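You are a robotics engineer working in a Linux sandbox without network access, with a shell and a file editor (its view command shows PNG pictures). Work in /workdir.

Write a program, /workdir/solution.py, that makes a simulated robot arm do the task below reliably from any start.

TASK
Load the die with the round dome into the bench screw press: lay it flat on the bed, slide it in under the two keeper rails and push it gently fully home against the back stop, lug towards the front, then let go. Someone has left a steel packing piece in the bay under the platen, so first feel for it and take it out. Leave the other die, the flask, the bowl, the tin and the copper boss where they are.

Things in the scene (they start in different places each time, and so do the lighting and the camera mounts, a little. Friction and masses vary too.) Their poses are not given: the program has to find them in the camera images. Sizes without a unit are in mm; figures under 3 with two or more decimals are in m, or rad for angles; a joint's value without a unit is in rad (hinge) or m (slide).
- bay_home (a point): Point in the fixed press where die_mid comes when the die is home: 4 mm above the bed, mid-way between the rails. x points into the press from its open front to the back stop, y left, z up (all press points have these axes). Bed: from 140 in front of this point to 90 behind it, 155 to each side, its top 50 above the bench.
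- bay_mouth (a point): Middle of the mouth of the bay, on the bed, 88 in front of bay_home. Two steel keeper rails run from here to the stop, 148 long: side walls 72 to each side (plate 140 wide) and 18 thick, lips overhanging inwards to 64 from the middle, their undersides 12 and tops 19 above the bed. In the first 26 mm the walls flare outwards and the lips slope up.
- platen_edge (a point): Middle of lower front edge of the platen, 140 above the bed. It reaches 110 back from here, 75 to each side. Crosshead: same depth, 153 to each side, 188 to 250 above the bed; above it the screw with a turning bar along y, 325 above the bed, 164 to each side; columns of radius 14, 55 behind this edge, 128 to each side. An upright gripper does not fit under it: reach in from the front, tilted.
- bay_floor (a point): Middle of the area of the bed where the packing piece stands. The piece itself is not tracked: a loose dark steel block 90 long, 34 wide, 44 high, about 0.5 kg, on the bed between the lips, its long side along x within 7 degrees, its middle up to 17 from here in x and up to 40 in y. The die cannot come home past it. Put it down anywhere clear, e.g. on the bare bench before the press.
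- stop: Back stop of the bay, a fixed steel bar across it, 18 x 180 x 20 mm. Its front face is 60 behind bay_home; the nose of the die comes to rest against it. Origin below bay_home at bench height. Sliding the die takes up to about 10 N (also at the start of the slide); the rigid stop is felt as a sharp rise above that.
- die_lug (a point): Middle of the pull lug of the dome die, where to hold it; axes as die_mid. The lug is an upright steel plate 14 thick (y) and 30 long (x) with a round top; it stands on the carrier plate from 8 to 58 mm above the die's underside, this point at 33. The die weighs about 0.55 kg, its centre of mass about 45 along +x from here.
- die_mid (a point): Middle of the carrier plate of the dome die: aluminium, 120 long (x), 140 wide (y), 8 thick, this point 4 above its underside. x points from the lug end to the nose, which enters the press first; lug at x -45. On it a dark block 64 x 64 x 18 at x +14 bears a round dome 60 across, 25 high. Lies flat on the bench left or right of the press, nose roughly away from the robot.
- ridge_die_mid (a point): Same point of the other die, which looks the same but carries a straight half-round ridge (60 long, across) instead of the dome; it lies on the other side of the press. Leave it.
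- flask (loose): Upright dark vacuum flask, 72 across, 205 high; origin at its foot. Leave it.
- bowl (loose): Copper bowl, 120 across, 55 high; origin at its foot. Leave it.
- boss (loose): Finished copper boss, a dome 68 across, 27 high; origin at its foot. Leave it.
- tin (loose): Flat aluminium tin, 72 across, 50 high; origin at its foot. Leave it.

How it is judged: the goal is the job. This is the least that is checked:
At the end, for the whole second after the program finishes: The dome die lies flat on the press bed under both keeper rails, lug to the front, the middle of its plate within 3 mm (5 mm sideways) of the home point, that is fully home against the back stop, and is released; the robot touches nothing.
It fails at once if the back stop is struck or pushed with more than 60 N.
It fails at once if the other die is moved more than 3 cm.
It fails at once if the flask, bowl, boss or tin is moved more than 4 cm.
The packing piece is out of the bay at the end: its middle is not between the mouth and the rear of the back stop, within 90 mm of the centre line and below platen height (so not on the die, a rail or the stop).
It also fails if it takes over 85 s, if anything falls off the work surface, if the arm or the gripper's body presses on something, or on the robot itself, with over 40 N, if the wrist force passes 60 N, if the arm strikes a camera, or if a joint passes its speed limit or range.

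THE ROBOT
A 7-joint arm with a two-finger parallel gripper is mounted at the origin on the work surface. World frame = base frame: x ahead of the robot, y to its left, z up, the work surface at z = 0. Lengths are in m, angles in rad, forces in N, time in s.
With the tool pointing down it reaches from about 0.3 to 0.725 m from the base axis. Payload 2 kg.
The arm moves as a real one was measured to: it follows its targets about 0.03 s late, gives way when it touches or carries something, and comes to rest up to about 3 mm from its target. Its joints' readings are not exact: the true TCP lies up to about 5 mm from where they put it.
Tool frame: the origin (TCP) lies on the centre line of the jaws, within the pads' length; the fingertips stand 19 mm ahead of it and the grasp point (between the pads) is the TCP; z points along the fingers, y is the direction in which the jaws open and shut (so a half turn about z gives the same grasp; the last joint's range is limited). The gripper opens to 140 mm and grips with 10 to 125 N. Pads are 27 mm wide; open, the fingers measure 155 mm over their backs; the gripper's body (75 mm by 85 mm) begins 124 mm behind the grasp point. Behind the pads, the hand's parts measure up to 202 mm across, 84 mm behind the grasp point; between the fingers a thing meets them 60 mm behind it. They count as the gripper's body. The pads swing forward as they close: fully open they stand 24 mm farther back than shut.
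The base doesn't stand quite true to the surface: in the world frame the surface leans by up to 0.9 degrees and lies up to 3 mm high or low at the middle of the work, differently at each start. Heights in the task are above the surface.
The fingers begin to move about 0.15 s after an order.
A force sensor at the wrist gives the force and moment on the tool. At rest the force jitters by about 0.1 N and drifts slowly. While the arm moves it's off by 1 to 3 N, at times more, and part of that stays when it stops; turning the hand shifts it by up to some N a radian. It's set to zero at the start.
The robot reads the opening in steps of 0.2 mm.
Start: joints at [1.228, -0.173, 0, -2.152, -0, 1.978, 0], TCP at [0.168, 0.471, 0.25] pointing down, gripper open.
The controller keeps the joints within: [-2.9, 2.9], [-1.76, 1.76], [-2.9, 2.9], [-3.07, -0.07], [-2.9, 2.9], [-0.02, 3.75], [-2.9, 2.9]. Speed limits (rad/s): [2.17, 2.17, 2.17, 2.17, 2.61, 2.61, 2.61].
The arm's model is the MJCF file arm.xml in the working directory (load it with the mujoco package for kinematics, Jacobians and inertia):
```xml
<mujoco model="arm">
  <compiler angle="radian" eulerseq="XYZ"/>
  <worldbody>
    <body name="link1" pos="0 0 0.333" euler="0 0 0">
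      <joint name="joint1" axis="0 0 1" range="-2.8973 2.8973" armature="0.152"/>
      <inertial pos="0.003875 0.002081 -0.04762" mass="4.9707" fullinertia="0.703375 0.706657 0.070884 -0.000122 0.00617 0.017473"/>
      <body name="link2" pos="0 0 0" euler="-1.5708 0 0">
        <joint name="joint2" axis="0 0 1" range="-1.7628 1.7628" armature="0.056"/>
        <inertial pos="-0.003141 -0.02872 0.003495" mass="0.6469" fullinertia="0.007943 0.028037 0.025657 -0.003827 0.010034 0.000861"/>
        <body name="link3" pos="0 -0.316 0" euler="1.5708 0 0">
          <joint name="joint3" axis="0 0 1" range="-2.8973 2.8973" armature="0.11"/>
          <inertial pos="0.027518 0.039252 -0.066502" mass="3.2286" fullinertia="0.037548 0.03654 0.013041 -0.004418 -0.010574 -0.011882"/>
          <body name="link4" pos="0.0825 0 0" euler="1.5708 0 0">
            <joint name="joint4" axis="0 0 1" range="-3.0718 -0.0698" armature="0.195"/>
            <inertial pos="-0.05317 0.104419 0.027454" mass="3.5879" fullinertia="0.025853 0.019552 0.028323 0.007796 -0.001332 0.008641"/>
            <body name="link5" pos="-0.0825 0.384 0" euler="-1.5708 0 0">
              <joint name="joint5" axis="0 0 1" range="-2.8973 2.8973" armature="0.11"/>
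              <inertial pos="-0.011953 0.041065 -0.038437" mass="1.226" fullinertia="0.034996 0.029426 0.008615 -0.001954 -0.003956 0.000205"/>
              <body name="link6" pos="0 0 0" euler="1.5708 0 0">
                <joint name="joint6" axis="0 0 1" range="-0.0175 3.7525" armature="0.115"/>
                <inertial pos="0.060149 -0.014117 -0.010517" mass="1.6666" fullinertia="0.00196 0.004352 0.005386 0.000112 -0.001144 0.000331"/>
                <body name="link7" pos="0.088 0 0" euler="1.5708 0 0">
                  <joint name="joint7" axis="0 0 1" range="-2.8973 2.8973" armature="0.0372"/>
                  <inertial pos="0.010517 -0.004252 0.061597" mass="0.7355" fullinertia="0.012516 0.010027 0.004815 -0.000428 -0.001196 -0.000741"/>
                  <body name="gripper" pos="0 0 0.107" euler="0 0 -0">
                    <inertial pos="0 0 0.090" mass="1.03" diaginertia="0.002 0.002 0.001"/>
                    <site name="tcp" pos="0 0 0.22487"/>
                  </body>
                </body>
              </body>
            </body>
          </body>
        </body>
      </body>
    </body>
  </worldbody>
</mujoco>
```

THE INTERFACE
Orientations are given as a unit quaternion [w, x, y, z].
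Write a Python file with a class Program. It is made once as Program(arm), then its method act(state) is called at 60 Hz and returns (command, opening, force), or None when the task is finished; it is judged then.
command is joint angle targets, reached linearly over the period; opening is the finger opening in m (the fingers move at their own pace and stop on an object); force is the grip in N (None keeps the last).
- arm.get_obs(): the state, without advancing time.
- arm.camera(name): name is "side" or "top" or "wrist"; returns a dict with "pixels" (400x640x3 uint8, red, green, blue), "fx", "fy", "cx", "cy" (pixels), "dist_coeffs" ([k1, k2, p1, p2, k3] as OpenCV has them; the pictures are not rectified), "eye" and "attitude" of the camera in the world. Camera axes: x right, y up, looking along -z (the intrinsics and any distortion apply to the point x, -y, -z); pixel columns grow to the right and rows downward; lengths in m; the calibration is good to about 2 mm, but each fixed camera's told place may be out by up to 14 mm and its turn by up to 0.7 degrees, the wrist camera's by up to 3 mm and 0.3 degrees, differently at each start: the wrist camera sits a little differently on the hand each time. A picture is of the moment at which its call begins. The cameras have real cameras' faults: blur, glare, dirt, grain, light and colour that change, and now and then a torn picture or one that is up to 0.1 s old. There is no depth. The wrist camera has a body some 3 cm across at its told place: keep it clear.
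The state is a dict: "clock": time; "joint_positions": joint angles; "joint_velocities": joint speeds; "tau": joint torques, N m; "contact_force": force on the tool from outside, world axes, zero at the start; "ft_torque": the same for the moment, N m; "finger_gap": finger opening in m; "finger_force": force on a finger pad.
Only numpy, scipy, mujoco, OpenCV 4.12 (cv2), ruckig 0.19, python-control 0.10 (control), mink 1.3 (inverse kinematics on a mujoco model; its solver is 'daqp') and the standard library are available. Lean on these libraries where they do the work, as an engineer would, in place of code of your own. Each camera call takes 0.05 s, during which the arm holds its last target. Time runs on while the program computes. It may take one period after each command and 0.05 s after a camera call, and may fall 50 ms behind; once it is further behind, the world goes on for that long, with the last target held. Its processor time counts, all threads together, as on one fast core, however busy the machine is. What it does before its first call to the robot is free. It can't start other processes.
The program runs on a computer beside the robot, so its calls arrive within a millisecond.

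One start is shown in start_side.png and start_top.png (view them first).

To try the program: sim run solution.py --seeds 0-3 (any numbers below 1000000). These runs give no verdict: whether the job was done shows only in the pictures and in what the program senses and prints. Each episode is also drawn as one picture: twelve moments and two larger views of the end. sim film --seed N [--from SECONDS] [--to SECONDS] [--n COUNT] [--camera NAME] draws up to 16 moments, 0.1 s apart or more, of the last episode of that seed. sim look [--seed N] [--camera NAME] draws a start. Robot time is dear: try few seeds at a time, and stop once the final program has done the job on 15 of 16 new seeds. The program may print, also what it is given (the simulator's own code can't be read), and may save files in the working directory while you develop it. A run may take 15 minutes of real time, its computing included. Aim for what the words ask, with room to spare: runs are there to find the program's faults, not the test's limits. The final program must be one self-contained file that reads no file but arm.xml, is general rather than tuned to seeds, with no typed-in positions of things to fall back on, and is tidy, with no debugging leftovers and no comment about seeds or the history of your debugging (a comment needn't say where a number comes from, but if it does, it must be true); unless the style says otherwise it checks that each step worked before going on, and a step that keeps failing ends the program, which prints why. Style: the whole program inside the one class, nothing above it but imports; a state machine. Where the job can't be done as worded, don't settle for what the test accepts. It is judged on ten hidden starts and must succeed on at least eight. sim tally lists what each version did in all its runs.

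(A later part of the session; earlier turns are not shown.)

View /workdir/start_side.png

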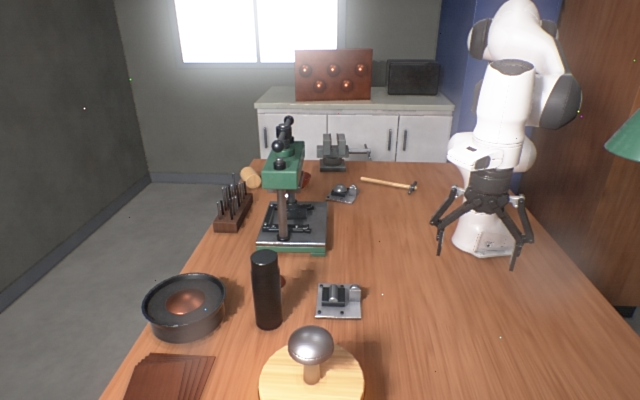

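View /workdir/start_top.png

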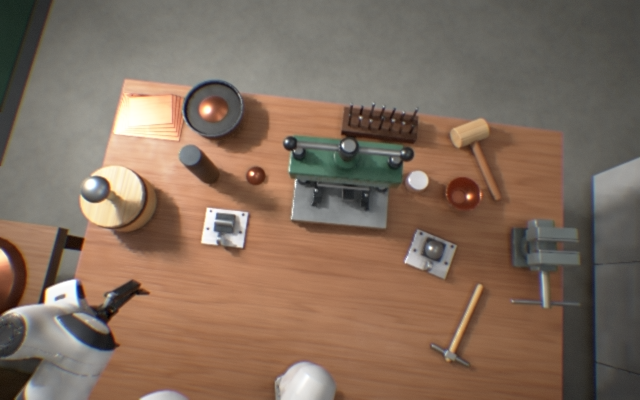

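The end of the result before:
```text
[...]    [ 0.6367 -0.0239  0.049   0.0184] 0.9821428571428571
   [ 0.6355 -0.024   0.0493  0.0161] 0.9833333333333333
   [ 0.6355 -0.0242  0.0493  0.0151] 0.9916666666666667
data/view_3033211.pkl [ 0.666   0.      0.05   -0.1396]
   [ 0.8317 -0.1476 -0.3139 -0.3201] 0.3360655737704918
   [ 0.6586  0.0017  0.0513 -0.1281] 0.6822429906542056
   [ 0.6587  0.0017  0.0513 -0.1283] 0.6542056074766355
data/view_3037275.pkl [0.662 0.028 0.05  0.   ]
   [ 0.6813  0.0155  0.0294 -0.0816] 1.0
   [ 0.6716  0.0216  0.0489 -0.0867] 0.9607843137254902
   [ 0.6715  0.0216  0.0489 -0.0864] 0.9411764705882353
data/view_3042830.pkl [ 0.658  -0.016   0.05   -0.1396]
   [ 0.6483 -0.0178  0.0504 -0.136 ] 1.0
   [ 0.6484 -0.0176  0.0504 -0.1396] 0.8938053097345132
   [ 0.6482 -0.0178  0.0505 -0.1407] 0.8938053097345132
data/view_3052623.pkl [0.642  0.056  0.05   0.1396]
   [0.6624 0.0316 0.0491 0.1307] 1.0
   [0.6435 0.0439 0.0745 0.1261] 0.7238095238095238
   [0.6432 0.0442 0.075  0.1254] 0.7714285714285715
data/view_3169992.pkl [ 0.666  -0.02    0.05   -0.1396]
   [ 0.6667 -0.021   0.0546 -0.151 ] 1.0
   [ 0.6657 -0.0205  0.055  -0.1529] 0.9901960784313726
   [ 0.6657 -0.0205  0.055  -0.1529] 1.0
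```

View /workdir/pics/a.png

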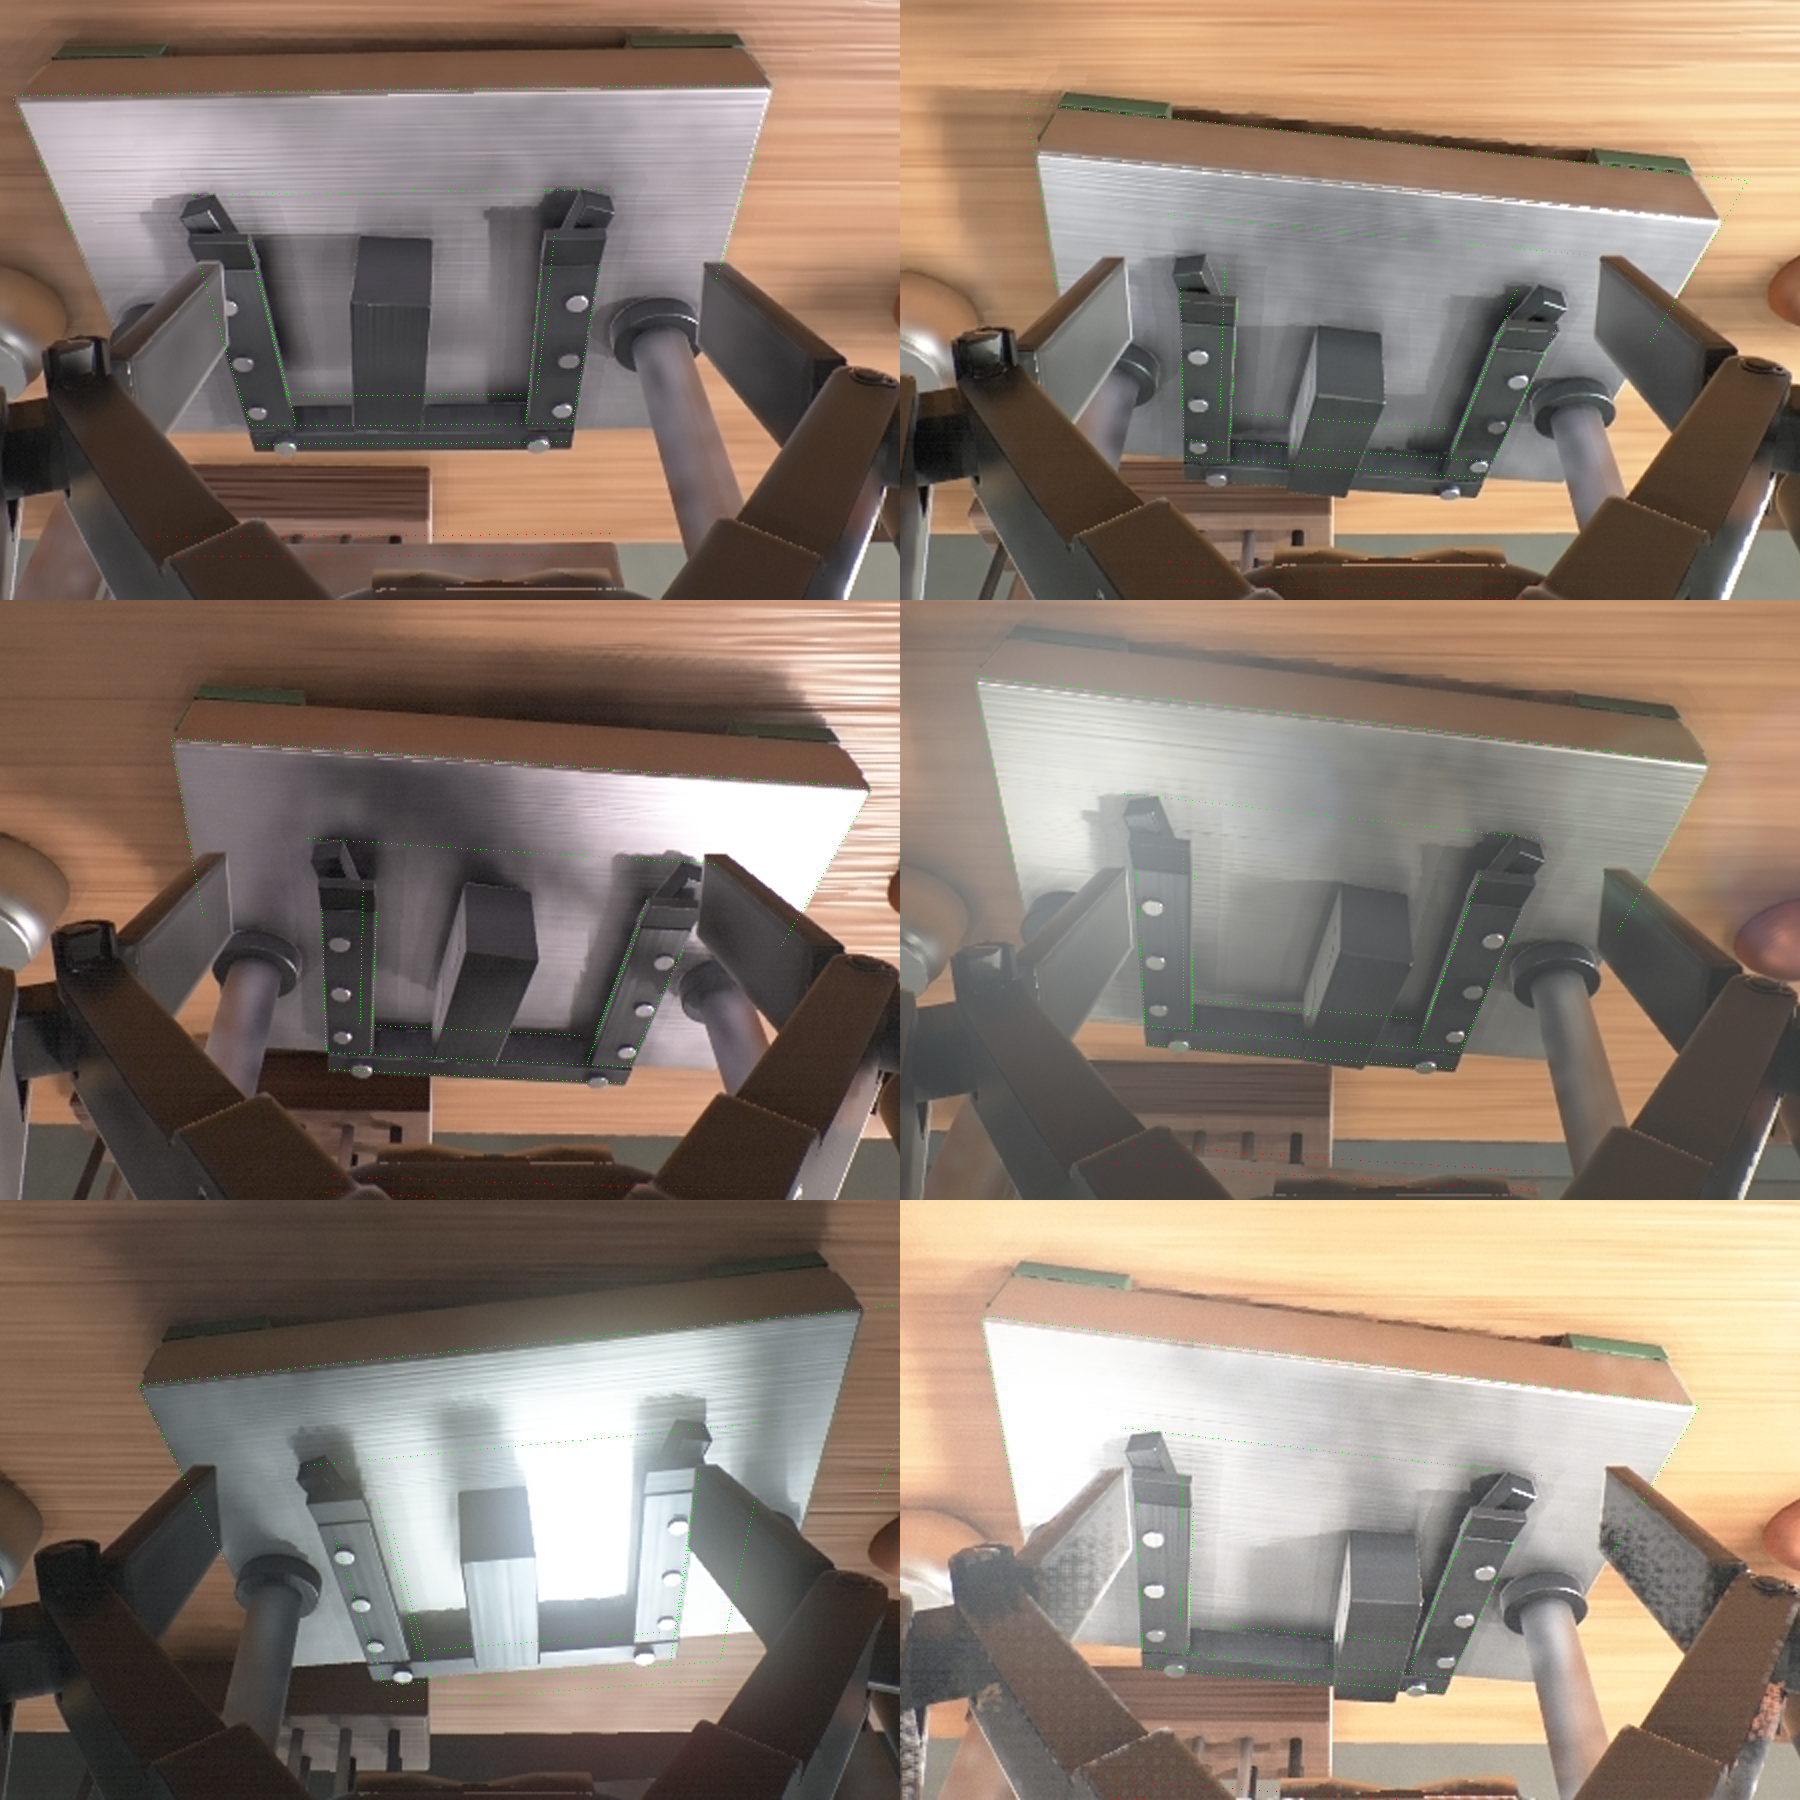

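```bash
cd /workdir; cat > dev/ik2.py <<'E'
import numpy as np, mujoco
from scipy.optimize import least_squares
from scipy.spatial.transform import Rotation as Rot
m=mujoco.MjModel.from_xml_path('arm.xml');d=mujoco.MjData(m)
lo,hi=m.jnt_range.T
def ori(yaw,t): return Rot.from_euler('ZY',[yaw,-np.radians(t)]).as_matrix()@np.diag([1,-1,-1])
def fk(q):
    d.qpos[:]=q;mujoco.mj_kinematics(m,d);mujoco.mj_comPos(m,d);J=np.zeros((6,7));mujoco.mj_jacSite(m,d,J[:3],J[3:],0)
    return d.site_xpos[0].copy(),d.site_xmat[0].reshape(3,3).copy(),J
def step(q,p,R,ns):
    P,Q,J=fk(q);e=np.r_[p-P,Rot.from_matrix(R@Q.T).as_rotvec()];Jp=np.linalg.pinv(J)
    n=np.linalg.svd(J)[2][-1]
    dq=Jp@e; dq*=min(1,.2/(abs(dq).max()+1e-9))
    return q+dq+(n*np.sign(n@ns)*.03 if ns is not None else 0),n,np.linalg.norm(e)
np.set_printoptions(precision=2,suppress=True)
if __name__=='__main__':
  for t,p in ((45,[.65,0,.095]),(45,[.56,0,.1]),(45,[.47,0,.13]),(32,[.62,0,.083]),(32,[.53,0,.083]),(32,[.43,0,.083]),(32,[.42,.35,.033])):
    print(t,p);R=ori(0,t);q=np.array([0.01+p[1]*2,.1,0.02,-2.7,0.03,3.4,0]);n=np.ones(7)
    for i in range(60): q,_,e=step(q,p,R,None)
    n=np.array([-1,0,1,0,1,0,-1.])
    for i in range(260):
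        q,k,e=step(q,p,R,n);n=k*np.sign(k@n)
        if i%20==0:
            J=fk(q)[2];J[3:]*=.3; mg=np.minimum(q-lo,hi-q).min()
            print('   ',q,'sig %.3f margin %.2f'%(np.linalg.svd(J)[1][-1],mg),d.xpos[4],d.xpos[6])
E
python dev/ik2.py
```

```text
45 [0.65, 0, 0.095]
    [-0.03  0.28  0.03 -2.58  0.02  3.65 -0.02] sig 0.055 margin 0.11 [ 0.17 -0.    0.61] [0.35 0.   0.27]
    [-0.35  0.31  0.41 -2.57  0.24  3.66 -0.26] sig 0.056 margin 0.10 [ 0.17 -0.03  0.61] [0.36 0.02 0.27]
    [-0.65  0.38  0.77 -2.54  0.48  3.69 -0.55] sig 0.060 margin 0.06 [ 0.17 -0.06  0.6 ] [0.36 0.05 0.28]
    [-0.88  0.54  1.07 -2.49  0.73  3.78 -0.89] sig 0.068 margin -0.02 [ 0.18 -0.1   0.58] [0.38 0.07 0.29]
    [-1.03  0.82  1.3  -2.42  0.9   3.96 -1.25] sig 0.073 margin -0.21 [ 0.19 -0.17  0.53] [0.4  0.08 0.31]
    [-1.1   1.2   1.46 -2.36  0.93  4.22 -1.58] sig 0.090 margin -0.47 [ 0.21 -0.23  0.44] [0.42 0.09 0.33]
    [-1.1   1.6   1.62 -2.29  0.84  4.49 -1.88] sig 0.111 margin -0.74 [ 0.22 -0.24  0.33] [0.43 0.08 0.35]
    [-1.03  1.98  1.8  -2.24  0.68  4.72 -2.18] sig 0.124 margin -0.97 [ 0.22 -0.21  0.22] [0.45 0.07 0.37]
    [-0.88  2.31  2.05 -2.19  0.47  4.88 -2.49] sig 0.119 margin -1.13 [ 0.22 -0.15  0.15] [0.46 0.05 0.38]
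    [-0.62  2.52  2.4  -2.17  0.28  4.96 -2.77] sig 0.123 margin -1.21 [ 0.22 -0.09  0.11] [0.47 0.03 0.39]
    [-0.29  2.63  2.8  -2.16  0.11  4.99 -2.99] sig 0.136 margin -1.24 [ 0.22 -0.04  0.1 ] [0.48 0.01 0.39]
    [ 0.07  2.65  3.22 -2.15 -0.03  5.   -3.18] sig 0.140 margin -1.25 [0.22 0.01 0.09] [ 0.48 -0.    0.39]
    [ 0.42  2.6   3.64 -2.16 -0.17  4.99 -3.38] sig 0.131 margin -1.23 [0.22 0.06 0.1 ] [ 0.48 -0.02  0.39]
45 [0.56, 0, 0.1]
    [-0.03  0.11  0.04 -2.86  0.01  3.76 -0.01] sig 0.057 margin -0.01 [ 0.12 -0.    0.64] [0.26 0.   0.27]
    [-0.44  0.13  0.46 -2.86  0.09  3.76 -0.1 ] sig 0.055 margin -0.01 [ 0.12 -0.01  0.64] [0.26 0.01 0.27]
    [-0.82  0.18  0.88 -2.85  0.22  3.77 -0.24] sig 0.049 margin -0.02 [ 0.12 -0.04  0.63] [0.26 0.02 0.27]
    [-1.11  0.32  1.22 -2.83  0.45  3.81 -0.51] sig 0.050 margin -0.06 [ 0.13 -0.08  0.62] [0.27 0.04 0.28]
    [-1.23  0.58  1.41 -2.78  0.72  3.94 -0.89] sig 0.066 margin -0.19 [ 0.14 -0.15  0.59] [0.29 0.07 0.3 ]
    [-1.26  0.95  1.5  -2.71  0.86  4.17 -1.25] sig 0.077 margin -0.42 [ 0.16 -0.22  0.51] [0.31 0.08 0.32]
    [-1.26  1.37  1.57 -2.65  0.86  4.45 -1.57] sig 0.096 margin -0.70 [ 0.17 -0.27  0.4 ] [0.33 0.09 0.33]
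    [-1.23  1.78  1.65 -2.59  0.76  4.72 -1.88] sig 0.117 margin -0.96 [ 0.18 -0.26  0.27] [0.34 0.08 0.35]
    [-1.15  2.17  1.79 -2.54  0.6   4.93 -2.21] sig 0.114 margin -1.18 [ 0.18 -0.21  0.17] [0.36 0.07 0.37]
    [-0.99  2.49  2.02 -2.5   0.4   5.07 -2.54] sig 0.100 margin -1.32 [ 0.18 -0.14  0.1 ] [0.38 0.05 0.39]
    [-0.7   2.69  2.37 -2.48  0.22  5.13 -2.81] sig 0.108 margin -1.38 [ 0.18 -0.08  0.07] [0.38 0.03 0.39]
    [-0.34  2.78  2.77 -2.47  0.09  5.16 -3.01] sig 0.130 margin -1.40 [ 0.18 -0.03  0.06] [0.39 0.01 0.4 ]
    [ 0.05  2.8   3.19 -2.47 -0.01  5.16 -3.16] sig 0.140 margin -1.41 [0.18 0.   0.06] [ 0.39 -0.    0.4 ]
45 [0.47, 0, 0.13]
    [-0.03 -0.23  0.03 -3.15 -0.02  3.71  0.01] sig 0.048 margin -0.08 [0.01 0.   0.66] [ 0.17 -0.    0.3 ]
    [-0.44 -0.24  0.37 -3.14 -0.22  3.72  0.19] sig 0.041 margin -0.07 [0.01 0.03 0.66] [ 0.17 -0.02  0.3 ]
    [-0.84 -0.3   0.7  -3.13 -0.44  3.75  0.4 ] sig 0.035 margin -0.06 [0.02 0.06 0.65] [ 0.18 -0.03  0.31]
    [-1.2  -0.41  0.99 -3.09 -0.69  3.82  0.65] sig 0.036 margin -0.07 [0.03 0.11 0.64] [ 0.19 -0.05  0.32]
    [-1.48 -0.65  1.23 -3.04 -0.9   4.    0.95] sig 0.047 margin -0.24 [0.06 0.17 0.6 ] [ 0.2  -0.07  0.33]
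    [-1.65 -1.    1.37 -2.98 -0.98  4.28  1.25] sig 0.064 margin -0.53 [0.1  0.25 0.52] [ 0.22 -0.08  0.34]
    [-1.75 -1.41  1.43 -2.92 -0.95  4.6   1.51] sig 0.083 margin -0.84 [0.13 0.29 0.39] [ 0.23 -0.09  0.36]
    [-1.82 -1.83  1.42 -2.87 -0.84  4.89  1.8 ] sig 0.101 margin -1.14 [0.16 0.28 0.26] [ 0.25 -0.09  0.38]
    [-1.92 -2.21  1.34 -2.81 -0.66  5.13  2.12] sig 0.098 margin -1.38 [0.17 0.22 0.16] [ 0.27 -0.08  0.4 ]
    [-2.09 -2.52  1.15 -2.77 -0.45  5.28  2.46] sig 0.084 margin -1.53 [0.17 0.15 0.09] [ 0.28 -0.06  0.41]
    [-2.37 -2.72  0.83 -2.74 -0.25  5.35  2.76] sig 0.088 margin -1.60 [0.17 0.08 0.07] [ 0.29 -0.03  0.42]
    [-2.74 -2.82  0.43 -2.73 -0.11  5.38  2.97] sig 0.110 margin -1.62 [0.17 0.04 0.06] [ 0.3  -0.01  0.43]
    [-3.12 -2.84  0.02 -2.73 -0.    5.38  3.13] sig 0.129 margin -1.63 [0.17 0.   0.05] [ 0.3  -0.    0.43]
32 [0.62, 0, 0.083]
    [ 0.    0.16  0.01 -2.54  0.04  3.27 -0.03] sig 0.021 margin 0.49 [0.13 0.   0.63] [0.37 0.   0.32]
    [ 0.06  0.17  0.04 -2.52  0.5   3.26 -0.42] sig 0.018 margin 0.50 [0.13 0.01 0.63] [0.38 0.04 0.32]
    [ 0.24  0.18 -0.09 -2.46  0.91  3.23 -0.77] sig 0.015 margin 0.52 [0.14 0.03 0.63] [0.39 0.06 0.33]
    [ 0.57  0.21 -0.4  -2.4   1.2   3.17 -1.01] sig 0.019 margin 0.58 [0.14 0.05 0.63] [0.4  0.07 0.34]
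    [ 0.95  0.29 -0.79 -2.37  1.39  3.07 -1.13] sig 0.030 margin 0.69 [0.13 0.08 0.62] [0.41 0.08 0.34]
    [ 1.29  0.48 -1.15 -2.36  1.56  2.87 -1.18] sig 0.052 margin 0.71 [0.12 0.15 0.6 ] [0.42 0.08 0.35]
    [ 1.47  0.83 -1.39 -2.37  1.73  2.54 -1.14] sig 0.086 margin 0.70 [0.11 0.23 0.53] [0.41 0.08 0.35]
    [ 1.53  1.25 -1.52 -2.39  1.88  2.18 -1.05] sig 0.118 margin 0.51 [0.09 0.3  0.43] [0.41 0.08 0.34]
    [ 1.54  1.68 -1.6  -2.43  2.05  1.83 -0.92] sig 0.133 margin 0.09 [0.09 0.31 0.3 ] [0.4  0.07 0.34]
    [ 1.52  2.1  -1.66 -2.46  2.27  1.51 -0.74] sig 0.111 margin -0.34 [0.1  0.27 0.18] [0.39 0.06 0.33]
    [ 1.47  2.5  -1.73 -2.5   2.54  1.26 -0.51] sig 0.078 margin -0.74 [0.1  0.19 0.09] [0.38 0.04 0.32]
    [ 1.3   2.84 -1.87 -2.53  2.85  1.12 -0.25] sig 0.048 margin -1.08 [0.11 0.09 0.04] [0.37 0.02 0.32]
    [ 0.93  3.01 -2.22 -2.54  3.03  1.08 -0.1 ] sig 0.069 margin -1.24 [0.11 0.04 0.03] [0.37 0.01 0.32]
32 [0.53, 0, 0.083]
    [-0.03 -0.03  0.03 -2.83 -0.01  3.36  0.01] sig 0.014 margin 0.24 [0.07 0.   0.65] [ 0.28 -0.    0.32]
    [-0.46 -0.03  0.42 -2.83 -0.15  3.36  0.12] sig 0.013 margin 0.24 [0.07 0.   0.65] [ 0.28 -0.01  0.32]
    [-0.87 -0.04  0.79 -2.82 -0.32  3.36  0.26] sig 0.012 margin 0.25 [0.07 0.   0.65] [ 0.28 -0.02  0.32]
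    [-1.26 -0.06  1.13 -2.8  -0.56  3.36  0.46] sig 0.012 margin 0.27 [0.08 0.01 0.65] [ 0.29 -0.04  0.32]
    [-1.59 -0.09  1.39 -2.75 -0.87  3.37  0.74] sig 0.015 margin 0.32 [0.08 0.01 0.65] [ 0.3  -0.06  0.33]
    [-1.82 -0.15  1.58 -2.67 -1.23  3.42  1.09] sig 0.027 margin 0.33 [0.09 0.03 0.65] [ 0.32 -0.08  0.34]
    [-1.88 -0.47  1.59 -2.6  -1.41  3.69  1.41] sig 0.037 margin 0.06 [0.12 0.11 0.61] [ 0.34 -0.09  0.36]
    [-1.89 -0.9   1.55 -2.56 -1.34  4.07  1.57] sig 0.071 margin -0.31 [0.16 0.21 0.53] [ 0.35 -0.09  0.36]
    [-1.92 -1.32  1.5  -2.52 -1.21  4.43  1.72] sig 0.101 margin -0.68 [0.18 0.26 0.42] [ 0.37 -0.09  0.37]
    [-1.98 -1.74  1.42 -2.47 -1.05  4.76  1.92] sig 0.126 margin -1.01 [0.2  0.26 0.29] [ 0.38 -0.08  0.38]
    [-2.08 -2.11  1.27 -2.42 -0.83  5.04  2.17] sig 0.128 margin -1.28 [0.21 0.21 0.19] [ 0.4  -0.07  0.39]
    [-2.26 -2.4   1.04 -2.37 -0.58  5.22  2.46] sig 0.119 margin -1.46 [0.21 0.14 0.13] [ 0.41 -0.06  0.4 ]
    [-2.53 -2.59  0.71 -2.34 -0.35  5.31  2.74] sig 0.123 margin -1.55 [0.21 0.08 0.1 ] [ 0.42 -0.03  0.41]
32 [0.43, 0, 0.083]
    [ 0.   -0.3  -0.   -3.14  0.    3.39 -0.  ] sig 0.041 margin -0.06 [-0.01 -0.    0.66] [0.18 0.   0.32]
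    [ 0.27 -0.3  -0.13 -3.12  0.43  3.4  -0.31] sig 0.032 margin -0.05 [-0.01 -0.01  0.66] [0.18 0.03 0.32]
    [ 0.56 -0.29 -0.31 -3.08  0.81  3.43 -0.62] sig 0.023 margin -0.00 [-0.   -0.03  0.66] [0.19 0.05 0.33]
    [ 0.89 -0.32 -0.6  -3.02  1.09  3.5  -0.89] sig 0.023 margin 0.05 [ 0.01 -0.06  0.65] [0.21 0.07 0.33]
    [ 1.26 -0.42 -0.94 -2.97  1.26  3.64 -1.1 ] sig 0.031 margin 0.10 [ 0.04 -0.1   0.64] [0.22 0.08 0.34]
    [ 1.55 -0.68 -1.24 -2.93  1.31  3.91 -1.28] sig 0.052 margin -0.16 [ 0.07 -0.18  0.6 ] [0.23 0.08 0.35]
    [ 1.7  -1.07 -1.38 -2.89  1.26  4.27 -1.44] sig 0.075 margin -0.52 [ 0.12 -0.26  0.5 ] [0.24 0.09 0.36]
    [ 1.79 -1.49 -1.44 -2.85  1.16  4.64 -1.61] sig 0.096 margin -0.88 [ 0.15 -0.29  0.37] [0.26 0.09 0.37]
    [ 1.86 -1.9  -1.43 -2.8   1.01  4.97 -1.82] sig 0.114 margin -1.22 [ 0.16 -0.27  0.24] [0.27 0.09 0.38]
    [ 1.95 -2.27 -1.35 -2.75  0.79  5.24 -2.11] sig 0.104 margin -1.49 [ 0.17 -0.2   0.14] [0.29 0.08 0.39]
    [ 2.12 -2.57 -1.15 -2.69  0.54  5.41 -2.44] sig 0.089 margin -1.65 [ 0.17 -0.13  0.09] [0.31 0.06 0.4 ]
    [ 2.39 -2.75 -0.83 -2.66  0.31  5.48 -2.73] sig 0.092 margin -1.73 [ 0.17 -0.07  0.06] [0.32 0.03 0.41]
    [ 2.74 -2.83 -0.44 -2.65  0.14  5.51 -2.95] sig 0.114 margin -1.75 [ 0.17 -0.03  0.05] [0.33 0.02 0.41]
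32 [0.42, 0.35, 0.033]
    [ 1.31  0.46 -0.21 -2.16  2.15  3.63 -1.13] sig 0.043 margin 0.12 [0.07 0.2  0.58] [0.21 0.43 0.29]
    [ 0.97  0.45  0.16 -2.2   1.91  3.74 -0.95] sig 0.048 margin 0.01 [0.11 0.18 0.58] [0.2  0.42 0.29]
    [ 0.6   0.5   0.56 -2.22  1.74  3.89 -0.85] sig 0.060 margin -0.14 [0.15 0.16 0.58] [0.2  0.42 0.28]
    [ 0.27  0.67  0.93 -2.23  1.57  4.11 -0.82] sig 0.078 margin -0.36 [0.21 0.13 0.55] [0.19 0.41 0.28]
    [ 0.04  0.98  1.2  -2.22  1.38  4.42 -0.87] sig 0.101 margin -0.67 [0.28 0.09 0.48] [0.2  0.42 0.28]
    [-0.07  1.36  1.39 -2.19  1.16  4.74 -0.99] sig 0.122 margin -0.99 [0.32 0.06 0.38] [0.2  0.42 0.29]
    [-0.09  1.74  1.56 -2.14  0.91  5.02 -1.2 ] sig 0.133 margin -1.27 [0.32 0.05 0.28] [0.22 0.43 0.3 ]
    [-0.06  2.06  1.75 -2.09  0.6   5.21 -1.49] sig 0.129 margin -1.46 [0.29 0.07 0.2 ] [0.24 0.44 0.31]
    [ 0.05  2.32  1.99 -2.05  0.27  5.31 -1.81] sig 0.119 margin -1.55 [0.25 0.09 0.14] [0.26 0.44 0.33]
    [ 0.24  2.52  2.3  -2.04 -0.03  5.33 -2.12] sig 0.116 margin -1.58 [0.21 0.12 0.11] [0.28 0.43 0.34]
    [ 0.52  2.63  2.68 -2.05 -0.28  5.31 -2.37] sig 0.126 margin -1.55 [0.17 0.14 0.09] [0.3  0.41 0.35]
    [ 0.86  2.68  3.08 -2.07 -0.48  5.26 -2.56] sig 0.138 margin -1.50 [0.14 0.17 0.09] [0.31 0.4  0.35]
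    [ 1.21  2.66  3.49 -2.09 -0.66  5.18 -2.73] sig 0.136 margin -1.43 [0.1  0.19 0.09] [0.31 0.39 0.36]
```

```bash
cd /workdir; cat > dev/ik3.py <<'E'
from ik2 import *
import itertools
caps={'A':[(1,(0,0,-.33),(0,0,-.05),.065),(2,(0,0,-.072),(0,0,.072),.06),(3,(0,0,-.25),(0,0,-.07),.06)],
'B':[(5,(0,0,0),(0,.078,0),.055),(5,(0,.085,-.14),(0,.085,0),.035),(6,(.088,-.01,0),(.088,.04,0),.047),(7,(0,0,.05),(0,0,.2),.05),(8,(-.078,0,.02),(-.078,0,.021),.025)]}
def pts(c):
    b,a,e,r=c;return d.xpos[b]+np.linspace(a,e,12)@d.xmat[b].reshape(3,3).T,r
def clear():
    return min(np.linalg.norm(P[:,None]-Q,axis=2).min()-r-s for P,r in map(pts,caps['A']) for Q,s in map(pts,caps['B']))
def solve(p,R,sg,j2):
    q=np.array([1.47*sg+np.arctan2(p[1],p[0]),j2,-1.39*sg,-2.5,1.8*sg,2.5,-1.2*sg]);f=[0,2,3,4,5,6]
    for i in range(60):
        P,Q,J=fk(q);e=np.r_[p-P,Rot.from_matrix(R@Q.T).as_rotvec()];dq=np.linalg.lstsq(J[:,f],e,rcond=1e-4)[0];q[f]+=dq*min(1,.15/(abs(dq).max()+1e-9))
    J[3:]*=.3
    return q,np.linalg.norm(e),np.linalg.svd(J[:,f])[1][-1],np.minimum(q-lo,hi-q).min(),clear()
for j2 in (.9,1.15):
 for name,t,ps,yaws in (('piece in',45,[(.66,y,.095) for y in(-.07,.07)],(-.28,.28)),('piece out',45,[(.50,y,.13) for y in(-.07,.07)],(-.28,.28)),('piece out',35,[(.46,y,.15) for y in(-.07,.07)],(-.28,.28)),
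  ('home',30,[(.63,y,.083) for y in(-.04,.04)],(-.16,.16)),('mouth',30,[(.43,y,.09) for y in(-.05,.05)],(-.16,.16)),('die',30,[(x,y,.033) for x in (.39,.46) for y in (-.3,-.37)],(-.35,.35)),
  ('drop',45,[(.36,-.15,.045)],(-1.2,)),('drop',45,[(.36,.15,.045)],(1.2,)),('drop',45,[(.40,.15,.045)],(.8,)),('drop',45,[(.40,.15,.045)],(-.8,))):
  for sg in (1,-1):
    r=[solve(np.array(p)*[1,sg,1],ori(y*sg,t),sg,j2) for p in ps for y in yaws]
    Q=np.array([a[0] for a in r]);print(j2,name,t,sg,'err %.3f sig %.3f margin %.2f clear %.3f'%(max(a[1] for a in r),*(min(a[k] for a in r) for k in (2,3,4))),Q.min(0),Q.max(0))
E
python dev/ik3.py
```

```text
0.9 piece in 45 1 err 0.000 sig 0.038 margin 0.71 clear 0.230 [ 1.16  0.9  -1.4  -2.36  1.88  2.14 -1.82] [ 1.52  0.9  -1.15 -2.22  2.16  3.   -0.8 ]
0.9 piece in 45 -1 err 0.000 sig 0.038 margin 0.71 clear 0.155 [-1.52  0.9   1.15 -2.36 -2.16  2.14  0.8 ] [-1.16  0.9   1.4  -2.22 -1.88  3.    1.82]
0.9 piece out 45 1 err 0.000 sig 0.038 margin 0.21 clear 0.085 [ 1.66  0.9  -1.88 -2.86  1.84  2.05 -1.89] [ 2.23  0.9  -1.5  -2.74  2.16  2.96 -0.6 ]
0.9 piece out 45 -1 err 0.000 sig 0.038 margin 0.21 clear 0.019 [-2.23  0.9   1.5  -2.86 -2.16  2.05  0.6 ] [-1.66  0.9   1.88 -2.74 -1.84  2.96  1.89]
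0.9 piece out 35 1 err 0.000 sig 0.055 margin 0.18 clear 0.081 [ 1.85  0.9  -2.1  -2.89  1.21  2.14 -1.64] [ 2.48  0.9  -1.86 -2.84  1.62  2.75 -0.16]
0.9 piece out 35 -1 err 0.000 sig 0.055 margin 0.18 clear 0.001 [-2.48  0.9   1.86 -2.89 -1.62  2.14  0.16] [-1.85  0.9   2.1  -2.84 -1.21  2.75  1.64]
0.9 home 30 1 err 0.000 sig 0.081 margin 0.75 clear 0.252 [ 1.31  0.9  -1.43 -2.32  1.54  2.3  -1.35] [ 1.53  0.9  -1.36 -2.31  1.71  2.59 -0.71]
0.9 home 30 -1 err 0.000 sig 0.081 margin 0.75 clear 0.146 [-1.53  0.9   1.36 -2.32 -1.71  2.3   0.71] [-1.31  0.9   1.43 -2.31 -1.54  2.59  1.35]
0.9 mouth 30 1 err 0.000 sig 0.064 margin 0.14 clear 0.065 [ 1.96  0.9  -1.92 -2.93  1.6   2.3  -1.49] [ 2.37  0.9  -1.74 -2.91  1.73  2.66 -0.62]
0.9 mouth 30 -1 err 0.000 sig 0.064 margin 0.14 clear -0.018 [-2.37  0.9   1.74 -2.93 -1.73  2.3   0.62] [-1.96  0.9   1.92 -2.91 -1.6   2.66  1.49]
0.9 die 30 1 err 0.000 sig 0.104 margin 0.36 clear 0.129 [ 0.33  0.9  -1.54 -2.72  1.57  1.78 -2.32] [ 1.01  0.9  -1.32 -2.19  1.94  2.32 -1.53]
0.9 die 30 -1 err 0.000 sig 0.104 margin 0.36 clear 0.052 [-1.01  0.9   1.32 -2.72 -1.94  1.78  1.53] [-0.33  0.9   1.54 -2.19 -1.57  2.32  2.32]
0.9 drop 45 1 err 0.000 sig 0.030 margin 0.07 clear 0.044 [ 1.92  0.9  -1.25 -3.    0.86  3.    1.02] [ 1.92  0.9  -1.25 -3.    0.86  3.    1.02]
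0.9 drop 45 -1 err 0.000 sig 0.030 margin 0.07 clear -0.013 [-1.92  0.9   1.25 -3.   -0.86  3.   -1.02] [-1.92  0.9   1.25 -3.   -0.86  3.   -1.02]
0.9 drop 45 1 err 0.000 sig 0.076 margin 0.13 clear 0.060 [ 1.78  0.9  -1.7  -2.94  1.84  1.6  -2.51] [ 1.78  0.9  -1.7  -2.94  1.84  1.6  -2.51]
0.9 drop 45 -1 err 0.000 sig 0.076 margin 0.13 clear -0.019 [-1.78  0.9   1.7  -2.94 -1.84  1.6   2.51] [-1.78  0.9   1.7  -2.94 -1.84  1.6   2.51]
0.9 drop 45 1 err 0.000 sig 0.076 margin 0.04 clear 0.032 [ 2.11  0.9  -1.66 -3.03  2.24  1.94 -2.14] [ 2.11  0.9  -1.66 -3.03  2.24  1.94 -2.14]
0.9 drop 45 -1 err 0.000 sig 0.076 margin 0.04 clear -0.017 [-2.11  0.9   1.66 -3.03 -2.24  1.94  2.14] [-2.11  0.9   1.66 -3.03 -2.24  1.94  2.14]
0.9 drop 45 1 err 0.000 sig 0.084 margin 0.35 clear 0.130 [ 2.41  0.9  -1.36 -2.72  0.28  2.68  1.58] [ 2.41  0.9  -1.36 -2.72  0.28  2.68  1.58]
0.9 drop 45 -1 err 0.000 sig 0.084 margin 0.35 clear 0.115 [-2.41  0.9   1.36 -2.72 -0.28  2.68 -1.58] [-2.41  0.9   1.36 -2.72 -0.28  2.68 -1.58]
1.15 piece in 45 1 err 0.000 sig 0.062 margin 0.61 clear 0.229 [ 1.2   1.15 -1.48 -2.39  1.89  1.95 -1.71] [ 1.64  1.15 -1.29 -2.27  2.22  2.77 -0.64]
1.15 piece in 45 -1 err 0.000 sig 0.062 margin 0.61 clear 0.153 [-1.64  1.15  1.29 -2.39 -2.22  1.95  0.64] [-1.2   1.15  1.48 -2.27 -1.89  2.77  1.71]
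1.15 piece out 45 1 err 0.000 sig 0.061 margin 0.18 clear 0.076 [ 1.58  1.15 -1.8  -2.89  1.83  1.83 -1.79] [ 2.26  1.15 -1.5  -2.77  2.15  2.74 -0.47]
1.15 piece out 45 -1 err 0.000 sig 0.061 margin 0.18 clear 0.013 [-2.26  1.15  1.5  -2.89 -2.15  1.83  0.47] [-1.58  1.15  1.8  -2.77 -1.83  2.74  1.79]
1.15 piece out 35 1 err 0.000 sig 0.082 margin 0.17 clear 0.078 [ 1.7   1.15 -1.99 -2.9   1.4   1.88 -1.63] [ 2.4   1.15 -1.78 -2.84  1.71  2.51 -0.26]
1.15 piece out 35 -1 err 0.000 sig 0.082 margin 0.17 clear -0.005 [-2.4   1.15  1.78 -2.9  -1.71  1.88  0.26] [-1.7   1.15  1.99 -2.84 -1.4   2.51  1.63]
1.15 home 30 1 err 0.000 sig 0.102 margin 0.61 clear 0.248 [ 1.34  1.15 -1.52 -2.33  1.67  2.09 -1.31] [ 1.58  1.15 -1.46 -2.31  1.82  2.37 -0.7 ]
1.15 home 30 -1 err 0.000 sig 0.102 margin 0.61 clear 0.145 [-1.58  1.15  1.46 -2.33 -1.82  2.09  0.7 ] [-1.34  1.15  1.52 -2.31 -1.67  2.37  1.31]
1.15 mouth 30 1 err 0.000 sig 0.087 margin 0.13 clear 0.059 [ 1.87  1.15 -1.83 -2.95  1.68  2.06 -1.45] [ 2.33  1.15 -1.68 -2.92  1.79  2.42 -0.6 ]
1.15 mouth 30 -1 err 0.000 sig 0.087 margin 0.13 clear -0.022 [-2.33  1.15  1.68 -2.95 -1.79  2.06  0.6 ] [-1.87  1.15  1.83 -2.92 -1.68  2.42  1.45]
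1.15 die 30 1 err 0.000 sig 0.121 margin 0.34 clear 0.123 [ 0.37  1.15 -1.55 -2.74  1.7   1.56 -2.31] [ 1.02  1.15 -1.44 -2.19  2.    2.11 -1.45]
1.15 die 30 -1 err 0.000 sig 0.121 margin 0.34 clear 0.050 [-1.02  1.15  1.44 -2.74 -2.    1.56  1.45] [-0.37  1.15  1.55 -2.19 -1.7   2.11  2.31]
1.15 drop 45 1 err 0.000 sig 0.055 margin 0.13 clear 0.066 [ 2.    1.15 -1.19 -2.94  1.3   2.77  0.73] [ 2.    1.15 -1.19 -2.94  1.3   2.77  0.73]
1.15 drop 45 -1 err 0.000 sig 0.055 margin 0.13 clear -0.015 [-2.    1.15  1.19 -2.94 -1.3   2.77 -0.73] [-2.    1.15  1.19 -2.94 -1.3   2.77 -0.73]
1.15 drop 45 1 err 0.000 sig 0.084 margin 0.12 clear 0.054 [ 1.76  1.15 -1.63 -2.95  1.95  1.37 -2.44] [ 1.76  1.15 -1.63 -2.95  1.95  1.37 -2.44]
1.15 drop 45 -1 err 0.000 sig 0.084 margin 0.12 clear -0.018 [-1.76  1.15  1.63 -2.95 -1.95  1.37  2.44] [-1.76  1.15  1.63 -2.95 -1.95  1.37  2.44]
1.15 drop 45 1 err 0.000 sig 0.077 margin 0.01 clear 0.024 [ 2.11  1.15 -1.55 -3.06  2.34  1.75 -1.99] [ 2.11  1.15 -1.55 -3.06  2.34  1.75 -1.99]
1.15 drop 45 -1 err 0.000 sig 0.077 margin 0.01 clear -0.010 [-2.11  1.15  1.55 -3.06 -2.34  1.75  1.99] [-2.11  1.15  1.55 -3.06 -2.34  1.75  1.99]
1.15 drop 45 1 err 0.000 sig 0.093 margin 0.39 clear 0.143 [ 2.47  1.15 -1.31 -2.68  0.74  2.56  1.26] [ 2.47  1.15 -1.31 -2.68  0.74  2.56  1.26]
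1.15 drop 45 -1 err 0.000 sig 0.093 margin 0.39 clear 0.088 [-2.47  1.15  1.31 -2.68 -0.74  2.56 -1.26] [-2.47  1.15  1.31 -2.68 -0.74  2.56 -1.26]
```

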